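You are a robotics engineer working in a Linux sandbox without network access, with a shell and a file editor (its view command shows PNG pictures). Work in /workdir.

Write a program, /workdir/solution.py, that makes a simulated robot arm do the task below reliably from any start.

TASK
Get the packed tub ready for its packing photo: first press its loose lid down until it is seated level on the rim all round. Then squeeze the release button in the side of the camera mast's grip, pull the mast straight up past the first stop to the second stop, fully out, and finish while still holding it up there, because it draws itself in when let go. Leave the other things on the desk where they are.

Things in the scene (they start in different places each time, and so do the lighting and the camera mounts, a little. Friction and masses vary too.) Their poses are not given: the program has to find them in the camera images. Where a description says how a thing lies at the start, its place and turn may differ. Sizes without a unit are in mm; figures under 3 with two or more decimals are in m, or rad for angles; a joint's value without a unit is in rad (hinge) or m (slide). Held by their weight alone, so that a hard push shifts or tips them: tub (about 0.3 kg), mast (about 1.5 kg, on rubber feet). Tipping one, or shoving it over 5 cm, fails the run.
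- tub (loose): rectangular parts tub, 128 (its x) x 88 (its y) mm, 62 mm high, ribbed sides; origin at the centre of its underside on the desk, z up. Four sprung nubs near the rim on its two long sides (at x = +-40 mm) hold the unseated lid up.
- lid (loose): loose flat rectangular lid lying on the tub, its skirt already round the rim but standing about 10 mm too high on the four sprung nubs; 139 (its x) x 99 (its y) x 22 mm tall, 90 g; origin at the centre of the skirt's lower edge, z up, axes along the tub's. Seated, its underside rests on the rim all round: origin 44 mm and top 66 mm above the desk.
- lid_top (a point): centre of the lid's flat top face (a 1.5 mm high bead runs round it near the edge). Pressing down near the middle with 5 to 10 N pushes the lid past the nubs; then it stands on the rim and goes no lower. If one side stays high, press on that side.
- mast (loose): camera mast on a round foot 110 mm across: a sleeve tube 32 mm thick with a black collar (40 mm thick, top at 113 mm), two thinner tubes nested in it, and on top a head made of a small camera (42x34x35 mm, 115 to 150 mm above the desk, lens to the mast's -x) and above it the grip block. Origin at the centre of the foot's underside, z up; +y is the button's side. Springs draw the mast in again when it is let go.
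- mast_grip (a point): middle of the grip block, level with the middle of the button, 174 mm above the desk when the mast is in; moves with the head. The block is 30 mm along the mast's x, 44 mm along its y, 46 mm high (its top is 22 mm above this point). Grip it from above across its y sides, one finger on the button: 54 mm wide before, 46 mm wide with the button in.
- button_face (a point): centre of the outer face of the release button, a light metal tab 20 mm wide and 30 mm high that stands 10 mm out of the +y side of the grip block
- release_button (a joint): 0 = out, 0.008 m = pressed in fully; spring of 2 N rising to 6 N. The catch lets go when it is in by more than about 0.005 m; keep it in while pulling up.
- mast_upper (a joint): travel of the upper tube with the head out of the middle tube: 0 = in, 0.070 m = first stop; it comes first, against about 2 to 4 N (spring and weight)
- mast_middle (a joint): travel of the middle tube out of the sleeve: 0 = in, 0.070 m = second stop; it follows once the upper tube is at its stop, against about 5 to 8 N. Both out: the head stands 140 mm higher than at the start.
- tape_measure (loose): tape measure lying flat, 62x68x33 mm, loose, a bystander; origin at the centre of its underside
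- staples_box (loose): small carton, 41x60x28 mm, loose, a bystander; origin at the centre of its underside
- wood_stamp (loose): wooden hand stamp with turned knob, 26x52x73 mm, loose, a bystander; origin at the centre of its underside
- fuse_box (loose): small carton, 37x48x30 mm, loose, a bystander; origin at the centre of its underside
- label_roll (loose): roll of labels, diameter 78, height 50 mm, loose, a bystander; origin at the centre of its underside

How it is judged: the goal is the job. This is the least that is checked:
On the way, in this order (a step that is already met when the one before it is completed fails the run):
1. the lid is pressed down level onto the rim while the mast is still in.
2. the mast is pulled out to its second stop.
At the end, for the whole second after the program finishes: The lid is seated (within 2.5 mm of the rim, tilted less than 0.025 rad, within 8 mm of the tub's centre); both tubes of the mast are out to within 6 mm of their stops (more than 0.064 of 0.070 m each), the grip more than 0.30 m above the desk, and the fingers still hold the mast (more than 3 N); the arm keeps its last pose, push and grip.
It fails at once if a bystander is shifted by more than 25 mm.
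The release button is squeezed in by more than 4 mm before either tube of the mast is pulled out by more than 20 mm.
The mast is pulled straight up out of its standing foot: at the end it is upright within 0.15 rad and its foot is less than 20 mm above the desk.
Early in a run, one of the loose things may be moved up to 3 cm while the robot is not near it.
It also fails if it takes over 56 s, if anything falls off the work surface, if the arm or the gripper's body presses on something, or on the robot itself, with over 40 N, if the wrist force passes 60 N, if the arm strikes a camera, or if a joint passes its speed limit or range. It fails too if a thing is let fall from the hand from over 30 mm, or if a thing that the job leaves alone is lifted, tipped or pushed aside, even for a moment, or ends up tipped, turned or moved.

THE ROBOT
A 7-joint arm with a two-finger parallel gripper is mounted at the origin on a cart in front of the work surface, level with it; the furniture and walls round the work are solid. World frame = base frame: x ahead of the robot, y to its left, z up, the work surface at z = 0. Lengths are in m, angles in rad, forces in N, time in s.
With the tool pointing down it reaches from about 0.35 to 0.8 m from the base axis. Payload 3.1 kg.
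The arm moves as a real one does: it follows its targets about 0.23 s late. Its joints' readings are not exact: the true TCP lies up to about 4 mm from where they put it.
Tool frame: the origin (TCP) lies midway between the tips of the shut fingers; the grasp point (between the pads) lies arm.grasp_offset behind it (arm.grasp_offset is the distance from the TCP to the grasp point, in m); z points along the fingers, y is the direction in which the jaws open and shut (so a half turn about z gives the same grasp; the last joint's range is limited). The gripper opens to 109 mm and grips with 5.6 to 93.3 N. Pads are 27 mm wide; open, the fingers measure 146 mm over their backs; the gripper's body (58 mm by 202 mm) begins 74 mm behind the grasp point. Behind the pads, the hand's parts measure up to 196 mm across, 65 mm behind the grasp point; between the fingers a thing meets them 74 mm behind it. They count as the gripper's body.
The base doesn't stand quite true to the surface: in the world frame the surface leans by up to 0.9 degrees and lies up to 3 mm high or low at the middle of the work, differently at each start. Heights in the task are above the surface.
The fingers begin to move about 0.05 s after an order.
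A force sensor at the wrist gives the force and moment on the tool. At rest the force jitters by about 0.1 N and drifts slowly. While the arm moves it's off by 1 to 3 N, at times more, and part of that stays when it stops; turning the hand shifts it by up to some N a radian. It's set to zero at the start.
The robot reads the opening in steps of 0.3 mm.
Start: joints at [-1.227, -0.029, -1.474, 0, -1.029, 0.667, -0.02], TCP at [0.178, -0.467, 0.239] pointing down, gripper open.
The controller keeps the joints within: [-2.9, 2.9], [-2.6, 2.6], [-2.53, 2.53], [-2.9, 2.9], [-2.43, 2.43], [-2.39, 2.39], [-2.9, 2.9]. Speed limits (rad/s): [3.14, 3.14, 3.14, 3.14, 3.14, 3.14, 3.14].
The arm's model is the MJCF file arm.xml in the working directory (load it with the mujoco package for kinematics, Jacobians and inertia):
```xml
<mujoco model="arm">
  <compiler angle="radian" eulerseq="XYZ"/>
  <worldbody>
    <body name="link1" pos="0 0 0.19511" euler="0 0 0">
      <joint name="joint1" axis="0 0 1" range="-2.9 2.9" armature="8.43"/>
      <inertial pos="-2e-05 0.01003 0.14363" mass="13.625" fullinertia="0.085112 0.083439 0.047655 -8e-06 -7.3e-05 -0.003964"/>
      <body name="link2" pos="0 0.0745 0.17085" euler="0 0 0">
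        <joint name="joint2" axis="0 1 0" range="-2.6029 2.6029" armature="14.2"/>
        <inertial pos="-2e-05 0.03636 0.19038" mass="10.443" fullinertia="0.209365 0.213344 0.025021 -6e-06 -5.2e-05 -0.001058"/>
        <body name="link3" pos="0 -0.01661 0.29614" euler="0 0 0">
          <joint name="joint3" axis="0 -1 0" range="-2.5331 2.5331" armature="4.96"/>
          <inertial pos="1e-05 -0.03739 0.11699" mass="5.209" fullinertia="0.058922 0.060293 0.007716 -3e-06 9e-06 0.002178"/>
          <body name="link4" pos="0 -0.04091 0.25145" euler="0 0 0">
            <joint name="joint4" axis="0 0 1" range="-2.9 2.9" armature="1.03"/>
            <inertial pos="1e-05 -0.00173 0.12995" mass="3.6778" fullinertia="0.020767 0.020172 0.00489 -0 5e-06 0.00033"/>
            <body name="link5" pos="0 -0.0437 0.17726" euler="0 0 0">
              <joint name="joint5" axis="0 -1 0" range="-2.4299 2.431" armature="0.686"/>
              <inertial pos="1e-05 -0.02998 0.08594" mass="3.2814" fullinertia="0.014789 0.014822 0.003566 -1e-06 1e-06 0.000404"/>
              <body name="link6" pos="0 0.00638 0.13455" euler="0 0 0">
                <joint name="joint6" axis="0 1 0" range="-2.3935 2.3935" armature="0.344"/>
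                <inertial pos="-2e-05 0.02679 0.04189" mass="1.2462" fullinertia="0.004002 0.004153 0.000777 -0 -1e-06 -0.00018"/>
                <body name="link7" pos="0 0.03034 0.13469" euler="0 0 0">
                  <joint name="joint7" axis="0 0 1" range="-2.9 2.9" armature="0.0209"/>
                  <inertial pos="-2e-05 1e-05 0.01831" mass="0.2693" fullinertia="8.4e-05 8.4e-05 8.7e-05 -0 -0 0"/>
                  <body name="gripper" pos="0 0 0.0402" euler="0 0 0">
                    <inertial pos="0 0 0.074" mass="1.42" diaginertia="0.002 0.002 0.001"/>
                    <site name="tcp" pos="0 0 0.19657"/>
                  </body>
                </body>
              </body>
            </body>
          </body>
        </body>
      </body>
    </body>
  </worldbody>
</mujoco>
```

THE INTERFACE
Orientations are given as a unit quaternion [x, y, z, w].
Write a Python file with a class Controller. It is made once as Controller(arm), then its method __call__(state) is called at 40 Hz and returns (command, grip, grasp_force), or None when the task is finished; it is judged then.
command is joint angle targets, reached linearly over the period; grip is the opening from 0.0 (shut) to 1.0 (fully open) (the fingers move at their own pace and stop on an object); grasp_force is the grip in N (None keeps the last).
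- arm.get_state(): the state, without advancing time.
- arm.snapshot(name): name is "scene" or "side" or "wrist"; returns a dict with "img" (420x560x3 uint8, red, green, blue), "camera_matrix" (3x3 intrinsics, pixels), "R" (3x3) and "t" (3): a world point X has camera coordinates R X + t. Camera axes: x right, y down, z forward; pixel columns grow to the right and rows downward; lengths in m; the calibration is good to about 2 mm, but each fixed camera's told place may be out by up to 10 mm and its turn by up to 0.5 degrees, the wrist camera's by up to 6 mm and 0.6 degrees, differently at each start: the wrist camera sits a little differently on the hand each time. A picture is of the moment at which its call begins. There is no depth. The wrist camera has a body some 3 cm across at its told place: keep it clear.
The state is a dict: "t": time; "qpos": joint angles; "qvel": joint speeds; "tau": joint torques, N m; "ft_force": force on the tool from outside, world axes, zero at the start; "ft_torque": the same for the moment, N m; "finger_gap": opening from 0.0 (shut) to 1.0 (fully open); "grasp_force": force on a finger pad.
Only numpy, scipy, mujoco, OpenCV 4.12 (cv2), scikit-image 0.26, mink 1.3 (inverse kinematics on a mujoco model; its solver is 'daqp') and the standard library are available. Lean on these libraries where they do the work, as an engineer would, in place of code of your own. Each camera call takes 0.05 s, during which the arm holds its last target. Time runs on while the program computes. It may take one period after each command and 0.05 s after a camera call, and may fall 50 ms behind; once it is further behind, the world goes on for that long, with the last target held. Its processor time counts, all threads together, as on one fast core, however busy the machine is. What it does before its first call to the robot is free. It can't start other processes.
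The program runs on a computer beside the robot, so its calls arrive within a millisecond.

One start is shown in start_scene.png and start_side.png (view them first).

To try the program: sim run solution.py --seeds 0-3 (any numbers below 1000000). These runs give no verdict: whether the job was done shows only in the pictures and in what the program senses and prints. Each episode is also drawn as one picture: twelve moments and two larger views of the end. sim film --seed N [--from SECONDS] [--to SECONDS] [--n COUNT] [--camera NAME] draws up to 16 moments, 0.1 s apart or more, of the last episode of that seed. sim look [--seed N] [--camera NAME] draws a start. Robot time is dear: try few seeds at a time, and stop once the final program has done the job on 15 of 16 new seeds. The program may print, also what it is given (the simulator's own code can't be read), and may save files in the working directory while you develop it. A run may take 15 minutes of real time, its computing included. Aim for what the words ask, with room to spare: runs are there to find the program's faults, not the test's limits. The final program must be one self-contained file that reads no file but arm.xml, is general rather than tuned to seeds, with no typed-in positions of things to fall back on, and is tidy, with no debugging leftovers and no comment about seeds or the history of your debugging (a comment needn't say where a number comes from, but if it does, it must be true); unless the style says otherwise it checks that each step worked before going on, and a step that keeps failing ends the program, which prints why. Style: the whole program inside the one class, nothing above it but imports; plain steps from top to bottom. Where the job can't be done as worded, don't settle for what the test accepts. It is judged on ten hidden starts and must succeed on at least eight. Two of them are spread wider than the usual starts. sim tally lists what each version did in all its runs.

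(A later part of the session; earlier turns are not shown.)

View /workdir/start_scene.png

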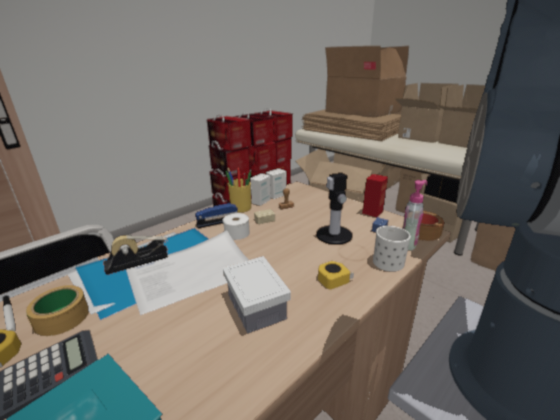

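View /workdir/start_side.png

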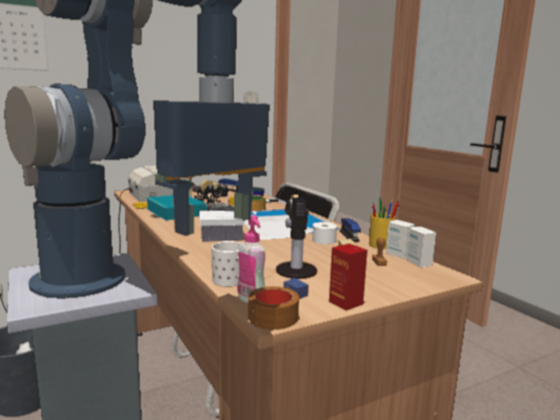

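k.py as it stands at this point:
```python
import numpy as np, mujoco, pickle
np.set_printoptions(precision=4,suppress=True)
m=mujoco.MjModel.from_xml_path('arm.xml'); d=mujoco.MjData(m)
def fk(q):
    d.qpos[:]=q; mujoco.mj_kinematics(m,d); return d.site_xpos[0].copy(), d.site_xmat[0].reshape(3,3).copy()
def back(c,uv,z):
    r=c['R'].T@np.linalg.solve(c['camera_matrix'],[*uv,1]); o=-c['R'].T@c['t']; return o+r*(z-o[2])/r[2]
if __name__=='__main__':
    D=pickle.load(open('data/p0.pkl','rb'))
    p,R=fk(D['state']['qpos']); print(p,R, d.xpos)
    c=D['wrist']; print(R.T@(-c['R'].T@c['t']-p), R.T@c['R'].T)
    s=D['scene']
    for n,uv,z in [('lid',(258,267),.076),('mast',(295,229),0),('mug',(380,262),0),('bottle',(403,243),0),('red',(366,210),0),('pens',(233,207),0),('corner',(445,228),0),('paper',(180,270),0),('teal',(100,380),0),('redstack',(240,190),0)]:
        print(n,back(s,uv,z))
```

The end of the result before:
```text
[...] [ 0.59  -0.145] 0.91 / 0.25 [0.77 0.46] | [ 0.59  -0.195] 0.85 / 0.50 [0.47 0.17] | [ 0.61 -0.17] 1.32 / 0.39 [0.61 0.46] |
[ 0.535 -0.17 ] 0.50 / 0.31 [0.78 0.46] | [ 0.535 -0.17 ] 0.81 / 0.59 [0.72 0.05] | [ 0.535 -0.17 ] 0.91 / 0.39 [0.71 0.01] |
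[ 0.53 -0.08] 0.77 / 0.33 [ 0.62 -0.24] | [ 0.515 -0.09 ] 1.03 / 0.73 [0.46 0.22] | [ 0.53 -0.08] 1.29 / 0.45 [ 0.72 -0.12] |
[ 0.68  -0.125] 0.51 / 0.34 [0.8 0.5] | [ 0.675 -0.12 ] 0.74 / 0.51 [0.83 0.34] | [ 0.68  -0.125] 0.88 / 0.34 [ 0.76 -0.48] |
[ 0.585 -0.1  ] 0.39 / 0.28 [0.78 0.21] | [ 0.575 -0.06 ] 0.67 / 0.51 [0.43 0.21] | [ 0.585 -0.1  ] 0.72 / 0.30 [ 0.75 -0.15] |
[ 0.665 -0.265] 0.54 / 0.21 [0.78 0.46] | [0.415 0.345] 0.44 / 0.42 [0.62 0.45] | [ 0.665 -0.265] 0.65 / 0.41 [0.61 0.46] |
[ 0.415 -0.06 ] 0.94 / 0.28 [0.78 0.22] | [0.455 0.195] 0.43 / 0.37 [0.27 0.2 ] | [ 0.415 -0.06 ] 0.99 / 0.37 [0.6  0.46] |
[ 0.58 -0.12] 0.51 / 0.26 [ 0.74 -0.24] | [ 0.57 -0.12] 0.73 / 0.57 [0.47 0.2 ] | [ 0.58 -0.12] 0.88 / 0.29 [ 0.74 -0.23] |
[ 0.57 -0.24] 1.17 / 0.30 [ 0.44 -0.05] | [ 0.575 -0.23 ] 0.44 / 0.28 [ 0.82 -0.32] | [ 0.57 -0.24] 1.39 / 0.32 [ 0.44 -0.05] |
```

```bash
cd /workdir; cat > solution.py <<'E'
import cv2
import mink
import mujoco
import numpy as np
from scipy.ndimage import maximum_filter


class Controller:
    """Seats the tub's lid, then squeezes the mast's button and holds the mast fully out.

    The steps are generators: each `yield` lets one control period pass.
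    A pose on the desk is (x, y, yaw). The tool always points straight down.
    """

    PERIOD = 0.025
    FULL_GAP = 0.109
    TRAVEL_HEIGHT = 0.26                    # the fingertips clear everything on the desk

    LID_HALF = (0.0695, 0.0495)
    LID_TOP_LOOSE = 0.076
    LID_TOP_SEATED = 0.066
    TUB_HALF = (0.064, 0.044)
    LID_CORNERS = ((0.036, 0.017), (0.036, -0.017), (-0.036, -0.017), (-0.036, 0.017))

    FOOT_RADIUS = 0.055
    BLOCK_HALF = (0.015, 0.022)
    BLOCK_TOP = 0.196
    BUTTON_TOP = 0.189
    GRIP_HEIGHT = 0.174
    WIDTH_BUTTON_OUT = 0.054
    WIDTH_BUTTON_IN = 0.046
    MAST_STROKE = 0.140

    class Failed(Exception):
        """A step did not work; the message says why."""

    def __init__(self, arm):
        self.arm = arm
        model = mujoco.MjModel.from_xml_path("arm.xml")
        self.measured = mink.Configuration(model)
        self.target = mink.Configuration(model)
        self.tool_task = mink.FrameTask("tcp", "site", position_cost=1.0, orientation_cost=0.5)
        self.posture_task = mink.PostureTask(model, cost=1e-3 * np.array([0, 1, 1, 30, 1, 1, 0]))
        self.limits = [mink.ConfigurationLimit(model)]
        self.gap = self.FULL_GAP
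        self.grip_force = 20.0
        self.steps = self.job()

    def __call__(self, state):
        self.state = state
        try:
            next(self.steps)
        except StopIteration:
            return None
        except self.Failed as why:
            print(f"Stopped at {state['t']:.1f} s: {why}")
            return None
        return self.target.q.copy(), self.gap / self.FULL_GAP, self.grip_force

    # ------------------------------------------------------------------ the job

    def job(self):
        self.start_from_here()

        # 1. Find both things roughly in the fixed cameras.
        scene, side = self.arm.snapshot("scene"), self.arm.snapshot("side")
        lid = self.spot_lid(scene)
        mast = self.spot_mast(scene, side, lid)

        # 2. Measure the lid from above and seat it.
        yield from self.move([*self.point[:2], self.TRAVEL_HEIGHT + 0.03])
        lid, _ = yield from self.measure("lid", self.fit_lid, lid)
        desk_height = yield from self.seat_lid(lid, mast)

        # 3. Measure the mast from above and see which side its button is on.
        mast, sightings = yield from self.measure("mast", self.fit_mast, mast)
        mast = self.face_button(mast, sightings)

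        # 4. Squeeze the button, pull the mast out and keep holding it.
        yield from self.squeeze_button(mast, desk_height)
        yield from self.pull_mast()

    def measure(self, name, fit, pose):
        """Look down on a thing, turning the hand half round between pictures.

        The mean of two opposite views is free of the wrist camera's mounting error.
        Two views from the same side must agree, or the thing was moved or misread.
        """
        sightings = []
        for side in (1, -1, 1, -1, 1):
            yaw = self.home_yaw(pose) + side * np.pi / 2
            yield from self.move([*pose[:2], self.TRAVEL_HEIGHT], yaw)
            yield from self.wait(0.45)
            view = self.arm.snapshot("wrist")
            pose, clear = fit(view, pose)
            sightings = sightings + [(view, pose)] if clear else []
            if len(sightings) >= 3:
                first, opposite, last = (seen for _, seen in sightings[-3:])
                turn = self.wrap_half(opposite[2] - last[2])
                if np.linalg.norm(first[:2] - last[:2]) < 0.004 and abs(turn) < 0.1:
                    return np.append((opposite + last)[:2] / 2, last[2] + turn / 2), sightings[-2:]
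        raise self.Failed(f"the wrist camera found no steady pose for the {name}")

    def seat_lid(self, lid, mast):
        """Press the middle, then each corner until it no longer gives. Returns the desk's height."""
        to_mast = np.arctan2(mast[1] - lid[1], mast[0] - lid[0])
        self.gap = 0.0
        # The hand's narrow side faces the mast, which is taller than the fingers are long.
        yield from self.move([*lid[:2], self.TRAVEL_HEIGHT - 0.02], self.jaw_yaw(to_mast, lid))
        yield from self.move([*lid[:2], self.LID_TOP_LOOSE + 0.015])
        loose, seated = yield from self.press(self.LID_TOP_SEATED - 0.015)

        heights = []
        for corner in self.LID_CORNERS:
            yield from self.move([*self.place(lid, [(*corner, 0.0)])[0, 0, :2], self.point[2]])
            for _ in range(3):
                touched, bottom = yield from self.press(seated - 0.008)
                if touched - bottom < 0.0015:
                    break
            else:
                raise self.Failed("a corner of the lid keeps springing back up")
            heights.append(bottom)

        drop, spread = loose - np.mean(heights), np.ptp(heights)
        if drop < 0.006 or spread > 0.003:
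            raise self.Failed(f"the lid is not seated: it went down {drop * 1e3:.1f} mm "
                              f"and its corners differ by {spread * 1e3:.1f} mm")
        print(f"Lid seated: down {drop * 1e3:.1f} mm, corners within {spread * 1e3:.1f} mm.")
        self.gap = self.FULL_GAP
        yield from self.move([*lid[:2], self.TRAVEL_HEIGHT])
        return np.mean(heights) - self.LID_TOP_SEATED

    def press(self, lowest):
        """Go down until something holds firm and lift off again.

        Returns the heights of the first touch and of the firm stop.
        """
        idle = yield from self.resting_force()
        touched = None
        while (push := self.state["ft_force"][2] - idle[2]) < 13.0:
            if touched is None and push > 2.5:
                touched = self.tcp()[2]
            if self.point[2] < lowest:
                raise self.Failed("the fingers did not meet the lid where it was seen")
            yield from self.creep([0.0, 0.0, -0.008])
        bottom = self.tcp()[2]
        touched = bottom if touched is None else touched
        yield from self.move([*self.point[:2], bottom + 0.005])
        yield from self.wait(0.2)
        return touched, bottom

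    def squeeze_button(self, mast, desk_height):
        """Close on the grip block, moving with the button so that the mast is not tilted."""
        def middle(width, height):
            return self.place(mast, [(0.0, width / 2 - self.BLOCK_HALF[1], height)])[0, 0]

        height = desk_height + self.GRIP_HEIGHT - self.arm.grasp_offset
        self.gap = 0.085
        yield from self.move(middle(self.WIDTH_BUTTON_OUT, self.TRAVEL_HEIGHT - 0.03),
                             self.jaw_yaw(mast[2], mast))
        idle = yield from self.resting_force()
        for _ in self.move(middle(self.WIDTH_BUTTON_OUT, height), speed=0.06):
            if self.state["ft_force"][2] - idle[2] > 8.0:
                yield from self.move([*self.point[:2], self.TRAVEL_HEIGHT])
                raise self.Failed("a finger came down on the mast's head")
            yield
        self.gap = self.WIDTH_BUTTON_OUT + 0.006
        self.idle = yield from self.resting_force(0.5)

        for width in np.linspace(self.gap, self.WIDTH_BUTTON_IN - 0.004, 50):
            ahead = np.clip(width - 0.003, self.WIDTH_BUTTON_IN, self.WIDTH_BUTTON_OUT)
            self.aim(middle(ahead, height), self.yaw)   # the arm follows later than the fingers
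            self.gap = width
            yield
        self.gap, self.grip_force = 0.0, 40.0
        yield from self.wait(0.5)
        self.check_grip()
        for _ in range(30):
            yield from self.creep(self.give_way())

    def pull_mast(self):
        start = self.tcp()[2]
        while self.point[2] - start < self.MAST_STROKE - 0.01:
            yield from self.creep(self.give_way() + [0, 0, 0.04])
        while self.point[2] - start < self.MAST_STROKE + 0.006:
            yield from self.creep(self.give_way() + [0, 0, 0.005])
        yield from self.wait(0.5)
        while self.point[2] - start > self.MAST_STROKE - 0.003:
            yield from self.creep(self.give_way() + [0, 0, -0.005])
        yield from self.wait(0.5)

    def give_way(self):
        """Sideways velocity that lets the hand follow the mast instead of pushing it."""
        force = (self.state["ft_force"] - self.idle) * [1, 1, 0]
        return 0.0004 * (force - np.clip(force, -1.0, 1.0))

    def check_grip(self):
        width = self.state["finger_gap"] * self.FULL_GAP
        if abs(width - self.WIDTH_BUTTON_IN) > 0.0025 or self.state["grasp_force"] < 15.0:
            raise self.Failed(f"the button is not held in: the fingers are {width * 1e3:.1f} mm apart "
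                              f"and grip with {self.state['grasp_force']:.0f} N")

    # ------------------------------------------------------------------ seeing

    def spot_lid(self, view):
        """Rough pose of the lid: an even, white top above the tub's dark walls."""
        spots = self.desk_grid(0.008).reshape(-1, 2)
        white = view["img"].min(axis=2).astype(np.float32)
        grey = view["img"].mean(axis=2, dtype=np.float32)
        (hx, hy), along = self.TUB_HALF, np.linspace(-0.8, 0.8, 4)
        top = [(x, y, self.LID_TOP_LOOSE)
               for x in np.linspace(-0.058, 0.058, 4) for y in np.linspace(-0.038, 0.038, 3)]
        walls = ([(hx, hy * u, z) for u in along for z in (0.012, 0.035)],
                 [(hx * u, hy, z) for u in along for z in (0.012, 0.035)])
        to_camera = self.camera_position(view)[:2] - spots
        poses, scores = [], []
        for yaw in np.linspace(0, np.pi, 18, endpoint=False):
            poses.append(np.column_stack([spots, np.full(len(spots), yaw)]))
            score = self.spread(view, white, poses[-1], top)[0]
            facing = to_camera @ [[np.cos(yaw), -np.sin(yaw)], [np.sin(yaw), np.cos(yaw)]]
            for wall, towards in zip(walls, facing.T):
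                turned = poses[-1] + np.outer(towards < 0, [0, 0, np.pi])
                share = np.abs(towards) / np.abs(facing).sum(axis=1)
                score = score - share * self.spread(view, grey, turned, wall)[1]
            scores.append(score)
        scores = np.concatenate(scores)
        if scores.max() < 40:
            raise self.Failed("the scene camera shows no tub")
        return np.concatenate(poses)[scores.argmax()]

    def spot_mast(self, scene, side, lid):
        """Rough place of the mast: a light tube between a dark foot and a dark head."""
        grid = self.desk_grid(0.005)
        spots = grid.reshape(-1, 2)
        arc = np.linspace(-2.0, 2.0, 9)
        light = (self.ring(0.08, 0.0, arc),
                 [(0.01, y, z) for y in (-0.006, 0.006) for z in (0.035, 0.05, 0.065, 0.08)])
        dark = (self.ring(0.038, 0.01, arc),
                [(0.01, y, z) for y in (-0.008, 0.008) for z in (0.105, 0.115, 0.155, 0.17, 0.185)])
        maps = []
        for view in (scene, side):
            brightness = np.log(view["img"].max(axis=2).astype(np.float32) + 20)
            dx, dy = (self.camera_position(view)[:2] - spots).T
            poses = np.column_stack([spots, np.arctan2(dy, dx)])
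            score = (sum(self.spread(view, brightness, poses, part)[0] for part in light)
                     - sum(self.spread(view, brightness, poses, part)[1] for part in dark))
            maps.append(score.reshape(grid.shape[:2]))
        # The side camera only adds support, because things in front may hide the mast from it.
        scores = (maps[0] + 0.5 * maximum_filter(maps[1], 9).clip(min=0)).ravel()
        scores[np.linalg.norm(spots - lid[:2], axis=1) < 0.09] = 0
        if scores.max() < 0.7:
            raise self.Failed("the fixed cameras show no mast")
        return np.append(spots[scores.argmax()], 0.0)

    def fit_lid(self, view, guess):
        """Lid pose from its outline, grey against the desk's warm colour, in light or shadow."""
        rgb = cv2.GaussianBlur(view["img"].astype(np.float32), (0, 0), 0.8)
        warmth = 10 * (rgb[..., 0] - rgb[..., 2]) / (rgb.sum(axis=2) + 30)
        pose, contrast = self.fit_outline(
            view, warmth, lambda grow: self.rectangle(self.LID_HALF, grow, self.LID_TOP_LOOSE),
            guess, reach=0.06, step=0.004, yaws=guess[2] + np.arange(-0.6, 0.61, 0.05), band=0.003)
        return pose, contrast > 0.25

    def fit_mast(self, view, guess):
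        """Mast pose, yaw up to a half turn, from the dark outlines of its foot and its grip block."""
        red = cv2.GaussianBlur(view["img"][..., 0].astype(np.float32), (0, 0), 0.8)
        brightness = np.log(red + 20)
        circle = np.linspace(0, 2 * np.pi, 32, endpoint=False)
        foot, foot_contrast = self.fit_outline(
            view, brightness, lambda grow: self.ring(self.FOOT_RADIUS + grow, 0.005, circle),
            guess, reach=0.08, step=0.003, yaws=[0.0], band=0.003)
        pose, contrast = self.fit_outline(
            view, brightness, lambda grow: self.rectangle(self.BLOCK_HALF, grow, self.BLOCK_TOP),
            foot, reach=0.012, step=0.002, yaws=np.arange(0, np.pi, 0.06), band=0.0012)
        return pose, min(foot_contrast, contrast) > 0.25

    def face_button(self, mast, sightings):
        """Turn the mast's pose half round if need be, so that +y is where the light grey tab shows."""
        tab = [(x, y, self.BUTTON_TOP) for x in (-0.006, 0.0, 0.006) for y in (0.027, 0.029)]
        evidence = []
        for view, pose in sightings:
            rgb = view["img"].astype(np.float32)
            light_grey = rgb[..., 2] - 2 * np.abs(rgb[..., 0] - rgb[..., 2])
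            yaw = mast[2] + self.wrap_half(pose[2] - mast[2])
            both = [(*pose[:2], yaw), (*pose[:2], yaw + np.pi)]
            evidence.append(self.sample(view, light_grey, both, tab).mean(axis=1))
        return mast + [0, 0, np.pi * np.min(evidence, axis=0).argmax()]

    def fit_outline(self, view, image, outline, guess, reach, step, yaws, band):
        """Find, coarse to fine, the pose at which `image` rises most from inside to outside an outline."""
        def best(xs, ys, turns, width):
            poses = np.stack(np.meshgrid(xs, ys, turns), axis=-1).reshape(-1, 3)
            rise = self.sample(view, image, poses, outline(width)) - self.sample(view, image, poses, outline(-width))
            contrast = np.tanh(rise).mean(axis=1)
            return poses[contrast.argmax()], contrast.max()

        shifts = np.arange(-reach, reach + step / 2, step)
        pose, contrast = best(guess[0] + shifts, guess[1] + shifts, yaws, step)
        radius = np.abs(outline(0.0)[:, :2]).max()
        for size in (step, step / 2, step / 4):
            shifts = np.linspace(-size, size, 9)
            pose, contrast = best(pose[0] + shifts, pose[1] + shifts, pose[2] + shifts / radius, max(size, band))
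        return pose, contrast

    def sample(self, view, image, poses, points):
        """Values of `image` where a thing's points would show, one row for each pose."""
        seen = (self.place(poses, points) @ view["R"].T + view["t"]) @ view["camera_matrix"].T
        pixels = (seen[..., :2] / seen[..., 2:]).astype(np.float32)
        return cv2.remap(image, pixels, None, cv2.INTER_LINEAR, borderMode=cv2.BORDER_REPLICATE)

    def spread(self, view, image, poses, points):
        """Low and high end (mean -/+ deviation) of the sampled values, for each pose."""
        values = self.sample(view, image, poses, points)
        mean, deviation = values.mean(axis=1), values.std(axis=1)
        return mean - deviation, mean + deviation

    # ------------------------------------------------------------------ geometry

    @staticmethod
    def place(poses, points):
        """World coordinates of a thing's own points, shaped (poses, points, 3)."""
        x, y, yaw = np.atleast_2d(poses).T[:, :, None]
        u, v, z = np.asarray(points).T
        cos, sin = np.cos(yaw), np.sin(yaw)
        return np.stack(np.broadcast_arrays(x + cos * u - sin * v, y + sin * u + cos * v, z), axis=-1)

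    @staticmethod
    def rectangle(half, grow, z):
        (hx, hy), along = half, np.linspace(-0.9, 0.9, 8)
        return np.array([(s * (hx + grow), u * hy, z) for s in (1, -1) for u in along]
                        + [(u * hx, s * (hy + grow), z) for s in (1, -1) for u in along])

    @staticmethod
    def ring(radius, z, angles):
        return np.array([(radius * np.cos(a), radius * np.sin(a), z) for a in angles])

    @staticmethod
    def desk_grid(step):
        """Places in front of the robot, about as far as it reaches."""
        return np.moveaxis(np.mgrid[0.25:0.85:step, -0.5:0.5:step], 0, -1)

    @staticmethod
    def camera_position(view):
        return -view["R"].T @ view["t"]

    @staticmethod
    def wrap_half(angle):
        return (angle + np.pi / 2) % np.pi - np.pi / 2

    @staticmethod
    def home_yaw(place):
        """The tool's yaw above a place with the last joint in the middle of its range."""
        return np.arctan2(place[1], place[0]) + np.pi

    def jaw_yaw(self, yaw, place):
        """`yaw` or its half turn, whichever keeps the last joint nearer the middle of its range."""
        return self.home_yaw(place) + self.wrap_half(yaw - self.home_yaw(place))

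    # ------------------------------------------------------------------ moving

    def start_from_here(self):
        joints = self.state["qpos"]
        self.target.update(joints)
        self.posture_task.set_target(joints)
        self.point = self.tcp()
        self.yaw = joints[0] + np.pi - joints[6]

    def tcp(self):
        self.measured.update(self.state["qpos"])
        return self.measured.get_transform_frame_to_world("tcp", "site").translation()

    def aim(self, point, yaw):
        """Set the joint targets for a tool pose close to the last one."""
        self.point, self.yaw = np.array(point), yaw
        down = mink.SO3.from_z_radians(yaw) @ mink.SO3.from_x_radians(np.pi)
        self.tool_task.set_target(mink.SE3.from_rotation_and_translation(down, self.point))
        for _ in range(2):
            velocity = mink.solve_ik(self.target, [self.tool_task, self.posture_task], self.PERIOD,
                                     "daqp", damping=1e-6, limits=self.limits)
            self.target.integrate_inplace(velocity, self.PERIOD)

    def move(self, point, yaw=None, speed=0.3):
        """Move smoothly, on an arc about the base so as to keep away from it."""
        def polar(p, turn):
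            return np.array([np.hypot(p[0], p[1]), np.arctan2(p[1], p[0]), p[2], turn])

        start, end = polar(self.point, self.yaw), polar(point, self.yaw if yaw is None else yaw)
        _, swing, _, turn = end - start
        duration = max(0.3 + np.linalg.norm(point - self.point) / speed, abs(turn - swing) / 1.5)
        count = int(duration / self.PERIOD)
        for share in (1 - np.cos(np.pi * np.arange(1, count + 1) / count)) / 2:
            radius, bearing, z, heading = start + share * (end - start)
            self.aim([radius * np.cos(bearing), radius * np.sin(bearing), z], heading)
            yield

    def creep(self, velocity):
        self.aim(self.point + np.asarray(velocity) * self.PERIOD, self.yaw)
        yield

    def wait(self, seconds):
        for _ in range(round(seconds / self.PERIOD)):
            yield

    def resting_force(self, settle=0.25):
        """Let the arm catch up with its target, then average the wrist force."""
        yield from self.wait(settle)
        readings = []
        for _ in range(5):
            readings.append(self.state["ft_force"])
            yield
        return np.mean(readings, axis=0)
E
cat > tail.txt <<'E'

import pickle
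Base=Controller
class Controller(Base):
    def __init__(self,arm):
        super().__init__(arm); self.log=[]; self.views=[]; self.ph=''; self.tag=None; self.info={}
    def __call__(self,s):
        r=super().__call__(s)
        self.log.append((s['t'],self.ph,self.point.copy(),self.tcp(),s['ft_force'],s['finger_gap']*109,s['grasp_force'],s['ft_torque'],s['qpos']))
        if r is None:
            self.info['end']={n:self.arm.snapshot(n) for n in ('scene','side','wrist')}
            pickle.dump((self.log,self.views,self.info),open('data/r_%s.pkl'%self.tag,'wb')); print('tag',self.tag)
        return r
    def spot_mast(self,a,b,l):
        self.tag='%08x'%int(a['img'].astype(np.int64).sum()); self.info.update(scene=a,side=b)
        r=super().spot_mast(a,b,l); print('coarse',l.round(3),r.round(3)); return r
    def fit_outline(self,view,image,outline,guess,**k):
        p,c=super().fit_outline(view,image,outline,guess,**k)
        self.views.append((view,p,c,outline(0.))); self.info.setdefault('fits',[]).append('%.1f %s %.2f'%(self.state['t'],p.round(4),c)); return p,c
    def press(self,l):
        self.ph='press'; r=yield from super().press(l); self.info.setdefault('press',[]).append(np.round(np.array(r)*1e3,1).tolist()); self.ph=''; return r
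    def face_button(self,m,s):
        r=super().face_button(m,s); self.info['mast']=r; print('mast',r.round(4),'press',self.info['press']); return r
    def squeeze_button(self,*a):
        self.ph='sq'; return (yield from super().squeeze_button(*a))
    def pull_mast(self,*a):
        self.ph='pull'; return (yield from super().pull_mast(*a))
E
cat solution.py tail.txt > dev.py; sim run dev.py --seeds 5
python - <<'E'
import pickle,numpy as np
np.set_printoptions(precision=2,suppress=True,linewidth=170)
log,vs,info=pickle.load(open('/workdir/data/r_04aee014.pkl','rb'))
print(*info['fits'],sep='\n')
for l in [l for l in log if l[1] in('sq','pull')][::5]: print(round(l[0],2),l[1],l[2]*1e3,l[3]*1e3,l[4],round(l[5],1),round(l[6],1),l[7])
from k import *
s=info['scene']
E
```

```text
seed 5: ran (49.0 s, 0.38 s of it while the program computed)
  peaks (forces smoothed over 0.04 s; joint_speed as a share of its limit): {'wrist_N': 20.41, 'joint_speed': 0.74}
  printed:
    coarse [0.458 0.156 2.967] [ 0.52  -0.065  0.   ]
    Lid seated: down 9.3 mm, corners within 0.8 mm.
    mast [ 0.5024 -0.0673  5.6133] press [[74.8, 65.6], [65.6, 65.6], [66.0, 65.9], [65.6, 65.5], [65.2, 65.2]]
    tag 04aee014
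seed 5 drawn, picture: /workdir/pics/film_16_5.png
1 run
3.9 [0.4518 0.166  2.9671] 0.72
6.5 [0.451  0.1535 2.9707] 0.74
9.1 [0.4515 0.166  2.9707] 0.65
26.8 [ 0.506  -0.0608 -0.0648] 0.62
26.8 [ 0.5049 -0.0591  2.5086] 0.53
29.3 [ 0.4988 -0.0689  0.0341] 0.61
29.3 [ 0.5    -0.0748  2.4802] 0.42
31.9 [ 0.5066 -0.0611  0.0102] 0.57
31.9 [ 0.5049 -0.0598  2.4632] 0.51
31.9 sq [500.   -74.8  259.98] [500.06 -74.47 260.03] [ 0.24 -0.4  -0.34] 109.1 0.0 [ 0.02 -0.   -0.01]
32.08 sq [500.16 -74.5  259.16] [500.02 -74.72 260.02] [ 0.01 -0.48 -0.14] 100.7 0.0 [ 0.02  0.01 -0.03]
32.2 sq [500.52 -73.77 257.23] [500.06 -74.73 259.84] [ 0.31 -0.22 -0.43] 86.6 0.0 [ 0.04  0.   -0.  ]
32.33 sq [501.06 -72.68 254.35] [499.98 -74.72 259.  ] [ 0.88  0.4  -0.07] 85.0 0.0 [ 0.01  0.01 -0.02]
32.45 sq [501.74 -71.31 250.74] [499.86 -74.44 257.42] [ 0.23  0.55 -0.12] 85.0 0.0 [ 0.02  0.03 -0.01]
32.58 sq [502.49 -69.77 246.68] [500.51 -73.45 254.96] [ 0.38 -0.66  0.63] 85.0 0.0 [-0.   -0.   -0.02]
32.7 sq [503.27 -68.17 242.49] [501.06 -72.09 251.33] [-0.55 -0.52 -0.43] 85.0 0.0 [ 0.01  0.01 -0.02]
32.83 sq [504.   -66.65 238.49] [501.79 -70.59 247.35] [ 0.56 -0.96 -1.38] 85.0 0.0 [ 0.03  0.01 -0.01]
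32.95 sq [504.64 -65.31 235.  ] [502.51 -69.04 243.25] [ 0.1   0.04 -0.62] 85.0 0.0 [ 0.04  0.03 -0.  ]
33.08 sq [505.13 -64.28 232.3 ] [503.19 -67.55 239.36] [-0.36 -0.72 -1.05] 85.0 0.0 [ 0.05  0.02 -0.01]
33.2 sq [505.44 -63.62 230.59] [503.76 -66.26 235.97] [ 0.15 -0.63 -0.83] 85.0 0.0 [ 0.03  0.02 -0.01]
33.33 sq [505.54 -63.39 230.  ] [504.21 -65.26 233.35] [ 0.17  0.03 -0.24] 85.0 0.0 [ 0.06  0.02 -0.03]
33.45 sq [505.54 -63.39 230.  ] [504.48 -64.63 231.7 ] [-0.6  -0.36 -0.12] 85.0 0.0 [ 0.03  0.   -0.01]
33.58 sq [505.54 -63.39 230.  ] [504.65 -64.38 231.05] [-0.28 -0.23 -0.34] 85.0 0.0 [ 0.03  0.03 -0.  ]
33.7 sq [505.54 -63.39 230.  ] [505.15 -64.13 230.77] [ 0.3  -0.14 -0.18] 85.0 0.0 [ 0.04 -0.   -0.  ]
33.83 sq [505.54 -63.39 228.72] [505.28 -63.74 230.33] [-0.01 -0.24 -0.21] 85.0 0.0 [0.04 0.01 0.01]
33.95 sq [505.54 -63.39 224.97] [505.54 -63.55 229.86] [ 0.23 -0.04  0.29] 85.0 0.0 [ 0.04  0.01 -0.01]
34.08 sq [505.54 -63.39 219.04] [505.72 -63.46 227.98] [-0.05  0.2   0.12] 85.0 0.0 [0.05 0.01 0.01]
34.2 sq [505.54 -63.39 211.37] [505.65 -63.41 223.88] [0.1  0.13 0.36] 85.0 0.0 [0.03 0.01 0.02]
34.33 sq [505.54 -63.39 202.54] [505.59 -63.39 217.83] [-0.13  0.1   0.14] 85.0 0.0 [0.04 0.01 0.01]
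34.45 sq [505.54 -63.39 193.23] [505.55 -63.38 210.23] [-0.07  0.07 -0.53] 85.0 0.0 [ 0.04  0.01 -0.01]
34.58 sq [505.54 -63.39 184.12] [505.51 -63.37 201.61] [ 0.18  0.36 -0.72] 85.0 0.0 [ 0.04  0.01 -0.  ]
34.7 sq [505.54 -63.39 175.91] [505.49 -63.36 192.58] [-0.15  0.09 -0.27] 85.0 0.0 [0.05 0.03 0.01]
34.83 sq [505.54 -63.39 169.22] [505.46 -63.36 183.82] [ 0.41 -0.79 -0.32] 85.0 0.0 [0.04 0.01 0.01]
34.95 sq [505.54 -63.39 164.56] [505.44 -63.35 175.99] [ 0.13 -0.02 -0.75] 85.0 0.0 [0.02 0.02 0.  ]
35.08 sq [505.54 -63.39 162.27] [505.44 -63.35 169.68] [-0.12  0.02 -0.88] 85.0 0.0 [ 0.04  0.03 -0.  ]
35.2 sq [505.54 -63.39 162.06] [505.44 -63.35 165.35] [-0.08  0.1  -1.02] 85.0 0.0 [0.04 0.03 0.  ]
35.33 sq [505.54 -63.39 162.06] [505.52 -63.36 163.29] [ 0.06 -0.05 -0.61] 67.9 0.0 [ 0.04  0.02 -0.  ]
35.45 sq [505.54 -63.39 162.06] [505.77 -63.4  162.74] [ 0.12  0.11 -0.07] 60.5 0.0 [0.05 0.02 0.01]
35.58 sq [505.54 -63.39 162.06] [505.74 -63.4  162.46] [-0.39 -0.1  -0.15] 60.2 0.0 [ 0.05  0.02 -0.  ]
35.7 sq [505.54 -63.39 162.06] [505.66 -63.39 162.26] [-0.06 -0.06 -0.15] 59.9 0.0 [0.05 0.03 0.  ]
35.83 sq [505.54 -63.39 162.06] [505.61 -63.38 162.16] [-0.13 -0.19 -0.34] 59.9 0.0 [0.05 0.03 0.  ]
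35.95 sq [505.54 -63.39 162.06] [505.58 -63.38 162.11] [-0.05 -0.05 -0.28] 58.9 0.0 [ 0.04  0.02 -0.  ]
36.08 sq [505.1  -63.94 162.06] [505.57 -63.37 162.09] [-0.05  0.09 -0.41] 57.3 0.0 [ 0.06  0.02 -0.01]
36.2 sq [504.53 -64.66 162.06] [505.5  -63.37 161.96] [ 0.07  0.1  -0.16] 55.4 0.0 [ 0.05  0.01 -0.  ]
36.33 sq [503.96 -65.38 162.06] [505.08 -63.55 161.6 ] [-0.43 -0.68  2.46] 53.4 2.8 [-0.19  0.15 -0.  ]
36.45 sq [503.39 -66.1  162.06] [504.58 -64.32 161.61] [-0.94 -0.82  1.78] 51.8 3.6 [-0.16  0.23  0.02]
36.58 sq [503.06 -66.53 162.06] [503.99 -65.14 161.65] [-0.75 -0.51  0.3 ] 49.9 4.2 [0.02 0.16 0.01]
36.7 sq [503.06 -66.53 162.06] [503.39 -65.89 161.68] [-0.47 -0.13 -0.82] 48.3 4.9 [0.08 0.1  0.03]
36.83 sq [503.06 -66.53 162.06] [502.88 -66.43 161.7 ] [-0.95 -1.28 -1.61] 46.4 6.2 [-0.17  0.2   0.02]
36.95 sq [503.06 -66.53 162.06] [502.66 -66.7  161.79] [-1.56 -1.81 -1.48] 44.7 15.2 [-0.24  0.26  0.04]
37.08 sq [503.06 -66.53 162.06] [502.71 -66.69 161.91] [-1.34 -1.74 -1.92] 43.8 40.0 [-0.12  0.26  0.04]
37.2 sq [503.06 -66.53 162.06] [502.71 -66.68 161.9 ] [-1.88 -1.53 -1.22] 43.8 40.0 [-0.14  0.29  0.03]
37.33 sq [503.06 -66.53 162.06] [502.71 -66.68 161.9 ] [-1.8  -1.67 -1.49] 43.8 40.0 [-0.14  0.32  0.04]
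37.45 sq [503.06 -66.53 162.06] [502.72 -66.68 161.9 ] [-1.84 -1.66 -1.47] 43.8 40.0 [-0.15  0.34  0.02]
37.58 sq [503.03 -66.55 162.06] [502.72 -66.69 161.9 ] [-1.79 -1.77 -1.5 ] 43.8 40.0 [-0.14  0.35  0.04]
37.7 sq [502.99 -66.58 162.06] [502.72 -66.69 161.9 ] [-1.83 -1.61 -1.6 ] 43.8 40.0 [-0.14  0.35  0.03]
37.83 sq [502.95 -66.62 162.06] [502.73 -66.69 161.91] [-1.78 -1.62 -2.  ] 43.8 40.0 [-0.14  0.36  0.03]
37.95 sq [502.91 -66.65 162.06] [502.72 -66.69 161.92] [-1.99 -1.67 -2.06] 43.8 40.0 [-0.16  0.38  0.04]
38.08 sq [502.87 -66.68 162.06] [502.72 -66.66 161.94] [-1.89 -1.69 -2.66] 43.8 39.9 [-0.22  0.41  0.03]
38.2 sq [502.82 -66.72 162.06] [502.71 -66.64 161.95] [-2.   -1.75 -2.95] 43.8 39.9 [-0.29  0.41  0.02]
38.33 pull [502.77 -66.77 165.06] [502.69 -66.63 161.97] [-1.87 -2.07 -3.48] 43.8 39.9 [-0.32  0.41  0.02]
38.45 pull [502.73 -66.81 170.06] [502.67 -66.67 162.15] [-1.64 -1.99 -4.08] 43.8 39.9 [-0.28  0.4   0.04]
38.58 pull [502.7  -66.87 175.06] [502.64 -66.7  165.15] [-1.57 -2.5  -4.44] 43.8 39.9 [-0.28  0.37  0.03]
38.7 pull [502.67 -66.92 180.06] [502.72 -66.78 170.39] [-1.65 -1.98 -4.04] 43.8 39.9 [-0.25  0.49  0.05]
38.83 pull [502.62 -66.97 185.06] [502.75 -66.83 175.37] [-2.25 -2.03 -4.23] 43.8 39.9 [-0.26  0.48  0.04]
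38.95 pull [502.57 -67.   190.06] [502.76 -66.88 180.3 ] [-1.97 -1.43 -4.27] 43.8 39.9 [-0.23  0.45  0.03]
39.08 pull [502.54 -67.03 195.06] [502.77 -66.92 185.29] [-1.6  -1.9  -3.91] 43.8 39.9 [-0.22  0.42  0.04]
39.2 pull [502.5  -67.07 200.06] [502.77 -66.96 190.29] [-1.68 -1.64 -3.83] 43.8 39.9 [-0.24  0.39  0.04]
39.33 pull [502.48 -67.1  205.06] [502.77 -66.99 195.29] [-1.66 -1.62 -4.35] 43.8 39.9 [-0.21  0.36  0.02]
39.45 pull [502.46 -67.13 210.06] [502.76 -67.03 200.3 ] [-1.6  -2.09 -4.26] 43.8 39.9 [-0.21  0.29  0.03]
39.58 pull [502.45 -67.15 215.06] [502.76 -67.06 205.3 ] [-1.07 -1.44 -3.85] 43.8 39.9 [-0.23  0.25  0.04]
39.7 pull [502.45 -67.15 220.06] [502.75 -67.09 210.3 ] [-1.05 -1.05 -4.15] 43.8 39.9 [-0.2   0.2   0.06]
39.83 pull [502.44 -67.17 225.06] [502.74 -67.11 215.3 ] [-0.99 -1.29 -4.87] 43.8 39.9 [-0.22  0.15  0.04]
39.95 pull [502.44 -67.19 230.06] [502.74 -67.13 220.3 ] [-0.9  -1.38 -4.01] 43.8 39.9 [-0.26  0.12  0.05]
40.08 pull [502.44 -67.21 235.06] [502.73 -67.14 225.3 ] [-0.81 -1.77 -4.76] 43.8 39.9 [-0.25  0.07  0.05]
40.2 pull [502.44 -67.23 240.06] [502.73 -67.16 230.3 ] [-0.31 -1.53 -4.61] 43.8 39.9 [-0.27  0.02  0.04]
40.33 pull [502.44 -67.25 245.06] [502.65 -67.09 234.85] [ 0.41 -1.41 -7.5 ] 43.8 39.9 [-0.23 -0.2  -0.  ]
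40.45 pull [502.44 -67.28 250.06] [502.64 -67.1  239.93] [-0.17 -1.33 -7.64] 43.8 39.9 [-0.25 -0.23 -0.01]
40.58 pull [502.44 -67.3  255.06] [502.63 -67.11 245.14] [ 0.01 -1.48 -7.45] 43.8 39.9 [-0.24 -0.24 -0.01]
40.7 pull [502.44 -67.3  260.06] [502.63 -67.19 250.2 ] [ 0.79 -0.63 -7.33] 43.8 39.9 [-0.21 -0.29 -0.  ]
40.83 pull [502.44 -67.31 265.06] [502.61 -67.21 255.22] [ 0.43 -1.36 -7.06] 43.8 39.9 [-0.2  -0.3  -0.01]
40.95 pull [502.44 -67.33 270.06] [502.6  -67.21 260.23] [ 0.75 -1.39 -7.44] 43.8 39.9 [-0.21 -0.32 -0.01]
41.08 pull [502.44 -67.35 275.06] [502.59 -67.21 265.24] [ 0.41 -1.2  -7.36] 43.8 39.9 [-0.23 -0.36 -0.01]
41.2 pull [502.44 -67.35 280.06] [502.58 -67.22 270.24] [ 0.55 -0.86 -7.89] 43.8 39.9 [-0.23 -0.4  -0.02]
41.33 pull [502.45 -67.37 285.06] [502.56 -67.22 275.23] [ 0.58 -1.31 -7.76] 43.8 39.9 [-0.25 -0.4  -0.02]
41.45 pull [502.45 -67.37 290.06] [502.55 -67.22 280.27] [ 0.72 -0.67 -7.99] 43.8 39.9 [-0.27 -0.42 -0.02]
41.58 pull [502.45 -67.4  292.44] [502.52 -67.22 285.38] [ 1.1  -1.89 -8.37] 43.8 39.9 [-0.27 -0.42 -0.01]
41.7 pull [502.45 -67.41 293.06] [502.56 -67.33 290.04] [ 0.21 -1.46 -7.76] 43.8 39.9 [-0.28 -0.29 -0.  ]
41.83 pull [502.45 -67.42 293.69] [502.53 -67.35 292.06] [ 0.67 -1.08 -7.8 ] 43.8 39.9 [-0.26 -0.36 -0.  ]
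41.95 pull [502.45 -67.42 294.31] [502.51 -67.39 293.16] [ 0.69 -0.98 -8.  ] 43.8 39.9 [-0.17 -0.4  -0.02]
42.08 pull [502.45 -67.42 294.94] [502.51 -67.4  293.99] [ 0.59 -0.91 -7.91] 43.8 39.9 [-0.15 -0.41 -0.02]
42.2 pull [502.45 -67.42 295.56] [502.54 -67.4  294.46] [ 0.41 -1.03 -8.03] 43.8 40.0 [-0.13 -0.45 -0.01]
42.33 pull [502.45 -67.42 296.19] [502.55 -67.41 294.99] [ 0.62 -0.91 -7.96] 43.8 40.0 [-0.11 -0.48 -0.01]
42.45 pull [502.45 -67.43 296.81] [502.55 -67.41 295.61] [ 0.83 -0.98 -8.38] 43.8 40.0 [-0.09 -0.51 -0.04]
42.58 pull [502.45 -67.43 297.44] [502.55 -67.41 296.23] [ 0.61 -0.79 -8.03] 43.8 40.0 [-0.09 -0.53 -0.03]
42.7 pull [502.45 -67.43 298.06] [502.54 -67.42 296.85] [ 0.7  -0.41 -7.95] 43.8 40.0 [-0.07 -0.54 -0.03]
42.83 pull [502.45 -67.43 298.69] [502.53 -67.42 297.47] [ 0.71 -0.82 -8.05] 43.8 40.0 [-0.07 -0.56 -0.03]
42.95 pull [502.45 -67.43 299.31] [502.52 -67.42 298.1 ] [ 1.09 -0.72 -8.16] 43.8 40.0 [-0.05 -0.56 -0.04]
43.08 pull [502.46 -67.43 299.94] [502.52 -67.42 298.72] [ 1.06 -0.67 -8.23] 43.8 40.0 [-0.05 -0.59 -0.03]
43.2 pull [502.46 -67.43 300.56] [502.51 -67.42 299.34] [ 0.87 -0.66 -8.39] 43.8 40.0 [-0.03 -0.61 -0.04]
43.33 pull [502.46 -67.43 301.19] [502.51 -67.42 299.96] [ 1.07 -0.88 -8.23] 43.8 40.0 [-0.04 -0.6  -0.02]
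43.45 pull [502.47 -67.43 301.81] [502.5  -67.42 300.59] [ 0.88 -0.54 -8.18] 43.8 40.0 [-0.01 -0.62 -0.02]
43.58 pull [502.48 -67.43 302.44] [502.5  -67.43 301.21] [ 0.99 -0.57 -8.12] 43.8 40.0 [-0.02 -0.62 -0.02]
43.7 pull [502.49 -67.43 303.06] [502.5  -67.43 301.84] [ 1.   -0.75 -8.3 ] 43.8 40.0 [-0.03 -0.63 -0.04]
43.83 pull [502.49 -67.43 303.69] [502.4  -67.34 302.27] [ 1.17 -0.29 -9.78] 43.8 40.0 [ 0.04 -0.71 -0.05]
43.95 pull [502.52 -67.43 304.31] [502.18 -67.26 302.36] [  1.37  -0.1  -12.73] 43.8 40.0 [ 0.06 -0.7  -0.05]
44.08 pull [502.52 -67.43 304.94] [500.59 -67.04 302.53] [ -0.04  -0.03 -14.1 ] 43.8 39.9 [ 0.09 -0.12 -0.03]
44.2 pull [502.52 -67.43 305.56] [500.21 -66.93 303.05] [ -0.7    0.07 -15.06] 43.8 39.9 [0.2  0.23 0.01]
44.33 pull [502.52 -67.43 306.19] [501.52 -67.2  304.34] [  0.4   -0.57 -14.53] 43.8 39.9 [ 0.   -0.19  0.01]
44.45 pull [502.52 -67.43 306.81] [501.9  -67.36 305.25] [ -0.03   0.08 -15.25] 43.8 39.9 [ 0.08 -0.09  0.01]
44.58 pull [502.52 -67.43 307.44] [501.5  -67.26 305.75] [ -0.38   0.29 -14.88] 43.8 39.9 [0.17 0.15 0.01]
44.7 pull [502.52 -67.43 308.06] [502.23 -67.39 306.61] [  0.41   0.4  -15.12] 43.8 39.9 [ 0.12 -0.02  0.  ]
44.83 pull [502.52 -67.43 308.06] [502.82 -67.49 307.51] [  0.58  -0.1  -15.05] 43.8 39.9 [ 0.08 -0.13 -0.01]
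44.95 pull [502.52 -67.43 308.06] [502.36 -67.4  307.83] [ -0.24   0.28 -15.12] 43.8 39.9 [0.14 0.08 0.  ]
45.08 pull [502.52 -67.43 308.06] [502.36 -67.41 307.88] [ -0.25   0.42 -15.23] 43.8 39.9 [0.12 0.03 0.01]
45.2 pull [502.52 -67.43 308.06] [502.6  -67.45 308.08] [  0.04   0.17 -14.73] 43.8 39.9 [ 0.1  -0.07  0.  ]
45.33 pull [502.52 -67.43 307.44] [502.42 -67.41 308.02] [ -0.11   0.32 -15.05] 43.8 39.9 [ 0.16  0.06 -0.  ]
45.45 pull [502.52 -67.43 306.81] [502.53 -67.43 308.07] [ -0.01   0.08 -15.49] 43.8 39.9 [ 0.11  0.   -0.02]
45.58 pull [502.52 -67.43 306.19] [502.55 -67.44 308.06] [ -0.04   0.26 -15.07] 43.8 39.9 [ 0.1  -0.02 -0.01]
45.7 pull [502.52 -67.43 305.56] [502.43 -67.4  307.22] [ -0.1   -0.05 -15.34] 43.8 39.9 [ 0.15  0.02 -0.  ]
45.83 pull [502.52 -67.43 304.94] [502.38 -67.43 306.18] [ -0.12   0.08 -15.07] 43.8 39.9 [ 0.08 -0.02 -0.  ]
45.95 pull [502.52 -67.43 304.31] [502.33 -67.39 305.4 ] [ -0.24   0.43 -14.71] 43.8 39.9 [ 0.15  0.05 -0.02]
46.08 pull [502.52 -67.43 303.69] [502.48 -67.43 304.69] [ -0.3    0.27 -14.92] 43.8 39.9 [ 0.1   0.01 -0.01]
46.2 pull [502.52 -67.43 303.06] [502.56 -67.43 304.02] [ -0.     0.2  -14.95] 43.8 39.9 [ 0.09 -0.02 -0.01]
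46.33 pull [502.52 -67.43 302.44] [502.38 -67.4  303.35] [  0.04   0.15 -15.03] 43.8 39.9 [ 0.1   0.02 -0.02]
46.45 pull [502.52 -67.43 301.81] [502.42 -67.42 302.94] [ -0.02   0.03 -14.99] 43.8 39.9 [ 0.1   0.03 -0.01]
46.58 pull [502.52 -67.43 301.19] [502.67 -67.45 302.43] [  0.13   0.16 -15.02] 43.8 39.9 [ 0.1  -0.05 -0.01]
46.7 pull [502.52 -67.43 300.56] [502.7  -67.59 302.29] [ -0.48  -0.49 -11.38] 43.8 39.9 [ 0.03  0.11 -0.01]
46.83 pull [502.52 -67.43 299.94] [502.73 -67.71 302.16] [-0.72 -0.65 -7.78] 43.8 39.9 [-0.03  0.3   0.02]
46.95 pull [502.52 -67.43 299.31] [502.75 -67.72 301.49] [-0.79 -0.61 -7.21] 43.8 39.9 [-0.01  0.34  0.02]
47.08 pull [502.52 -67.43 298.94] [502.72 -67.71 300.51] [-1.01 -0.62 -7.33] 43.8 39.9 [-0.02  0.28  0.02]
47.2 pull [502.52 -67.43 298.94] [502.7  -67.69 299.77] [-0.85 -0.53 -7.46] 43.8 39.9 [0.02 0.22 0.01]
47.33 pull [502.52 -67.43 298.94] [502.68 -67.69 299.45] [-0.72 -0.44 -7.27] 43.8 39.9 [0.03 0.2  0.01]
47.45 pull [502.52 -67.43 298.94] [502.68 -67.68 299.34] [-0.72 -0.47 -7.28] 43.8 39.9 [ 0.02  0.18 -0.01]
```

View /workdir/pics/film_16_5.png

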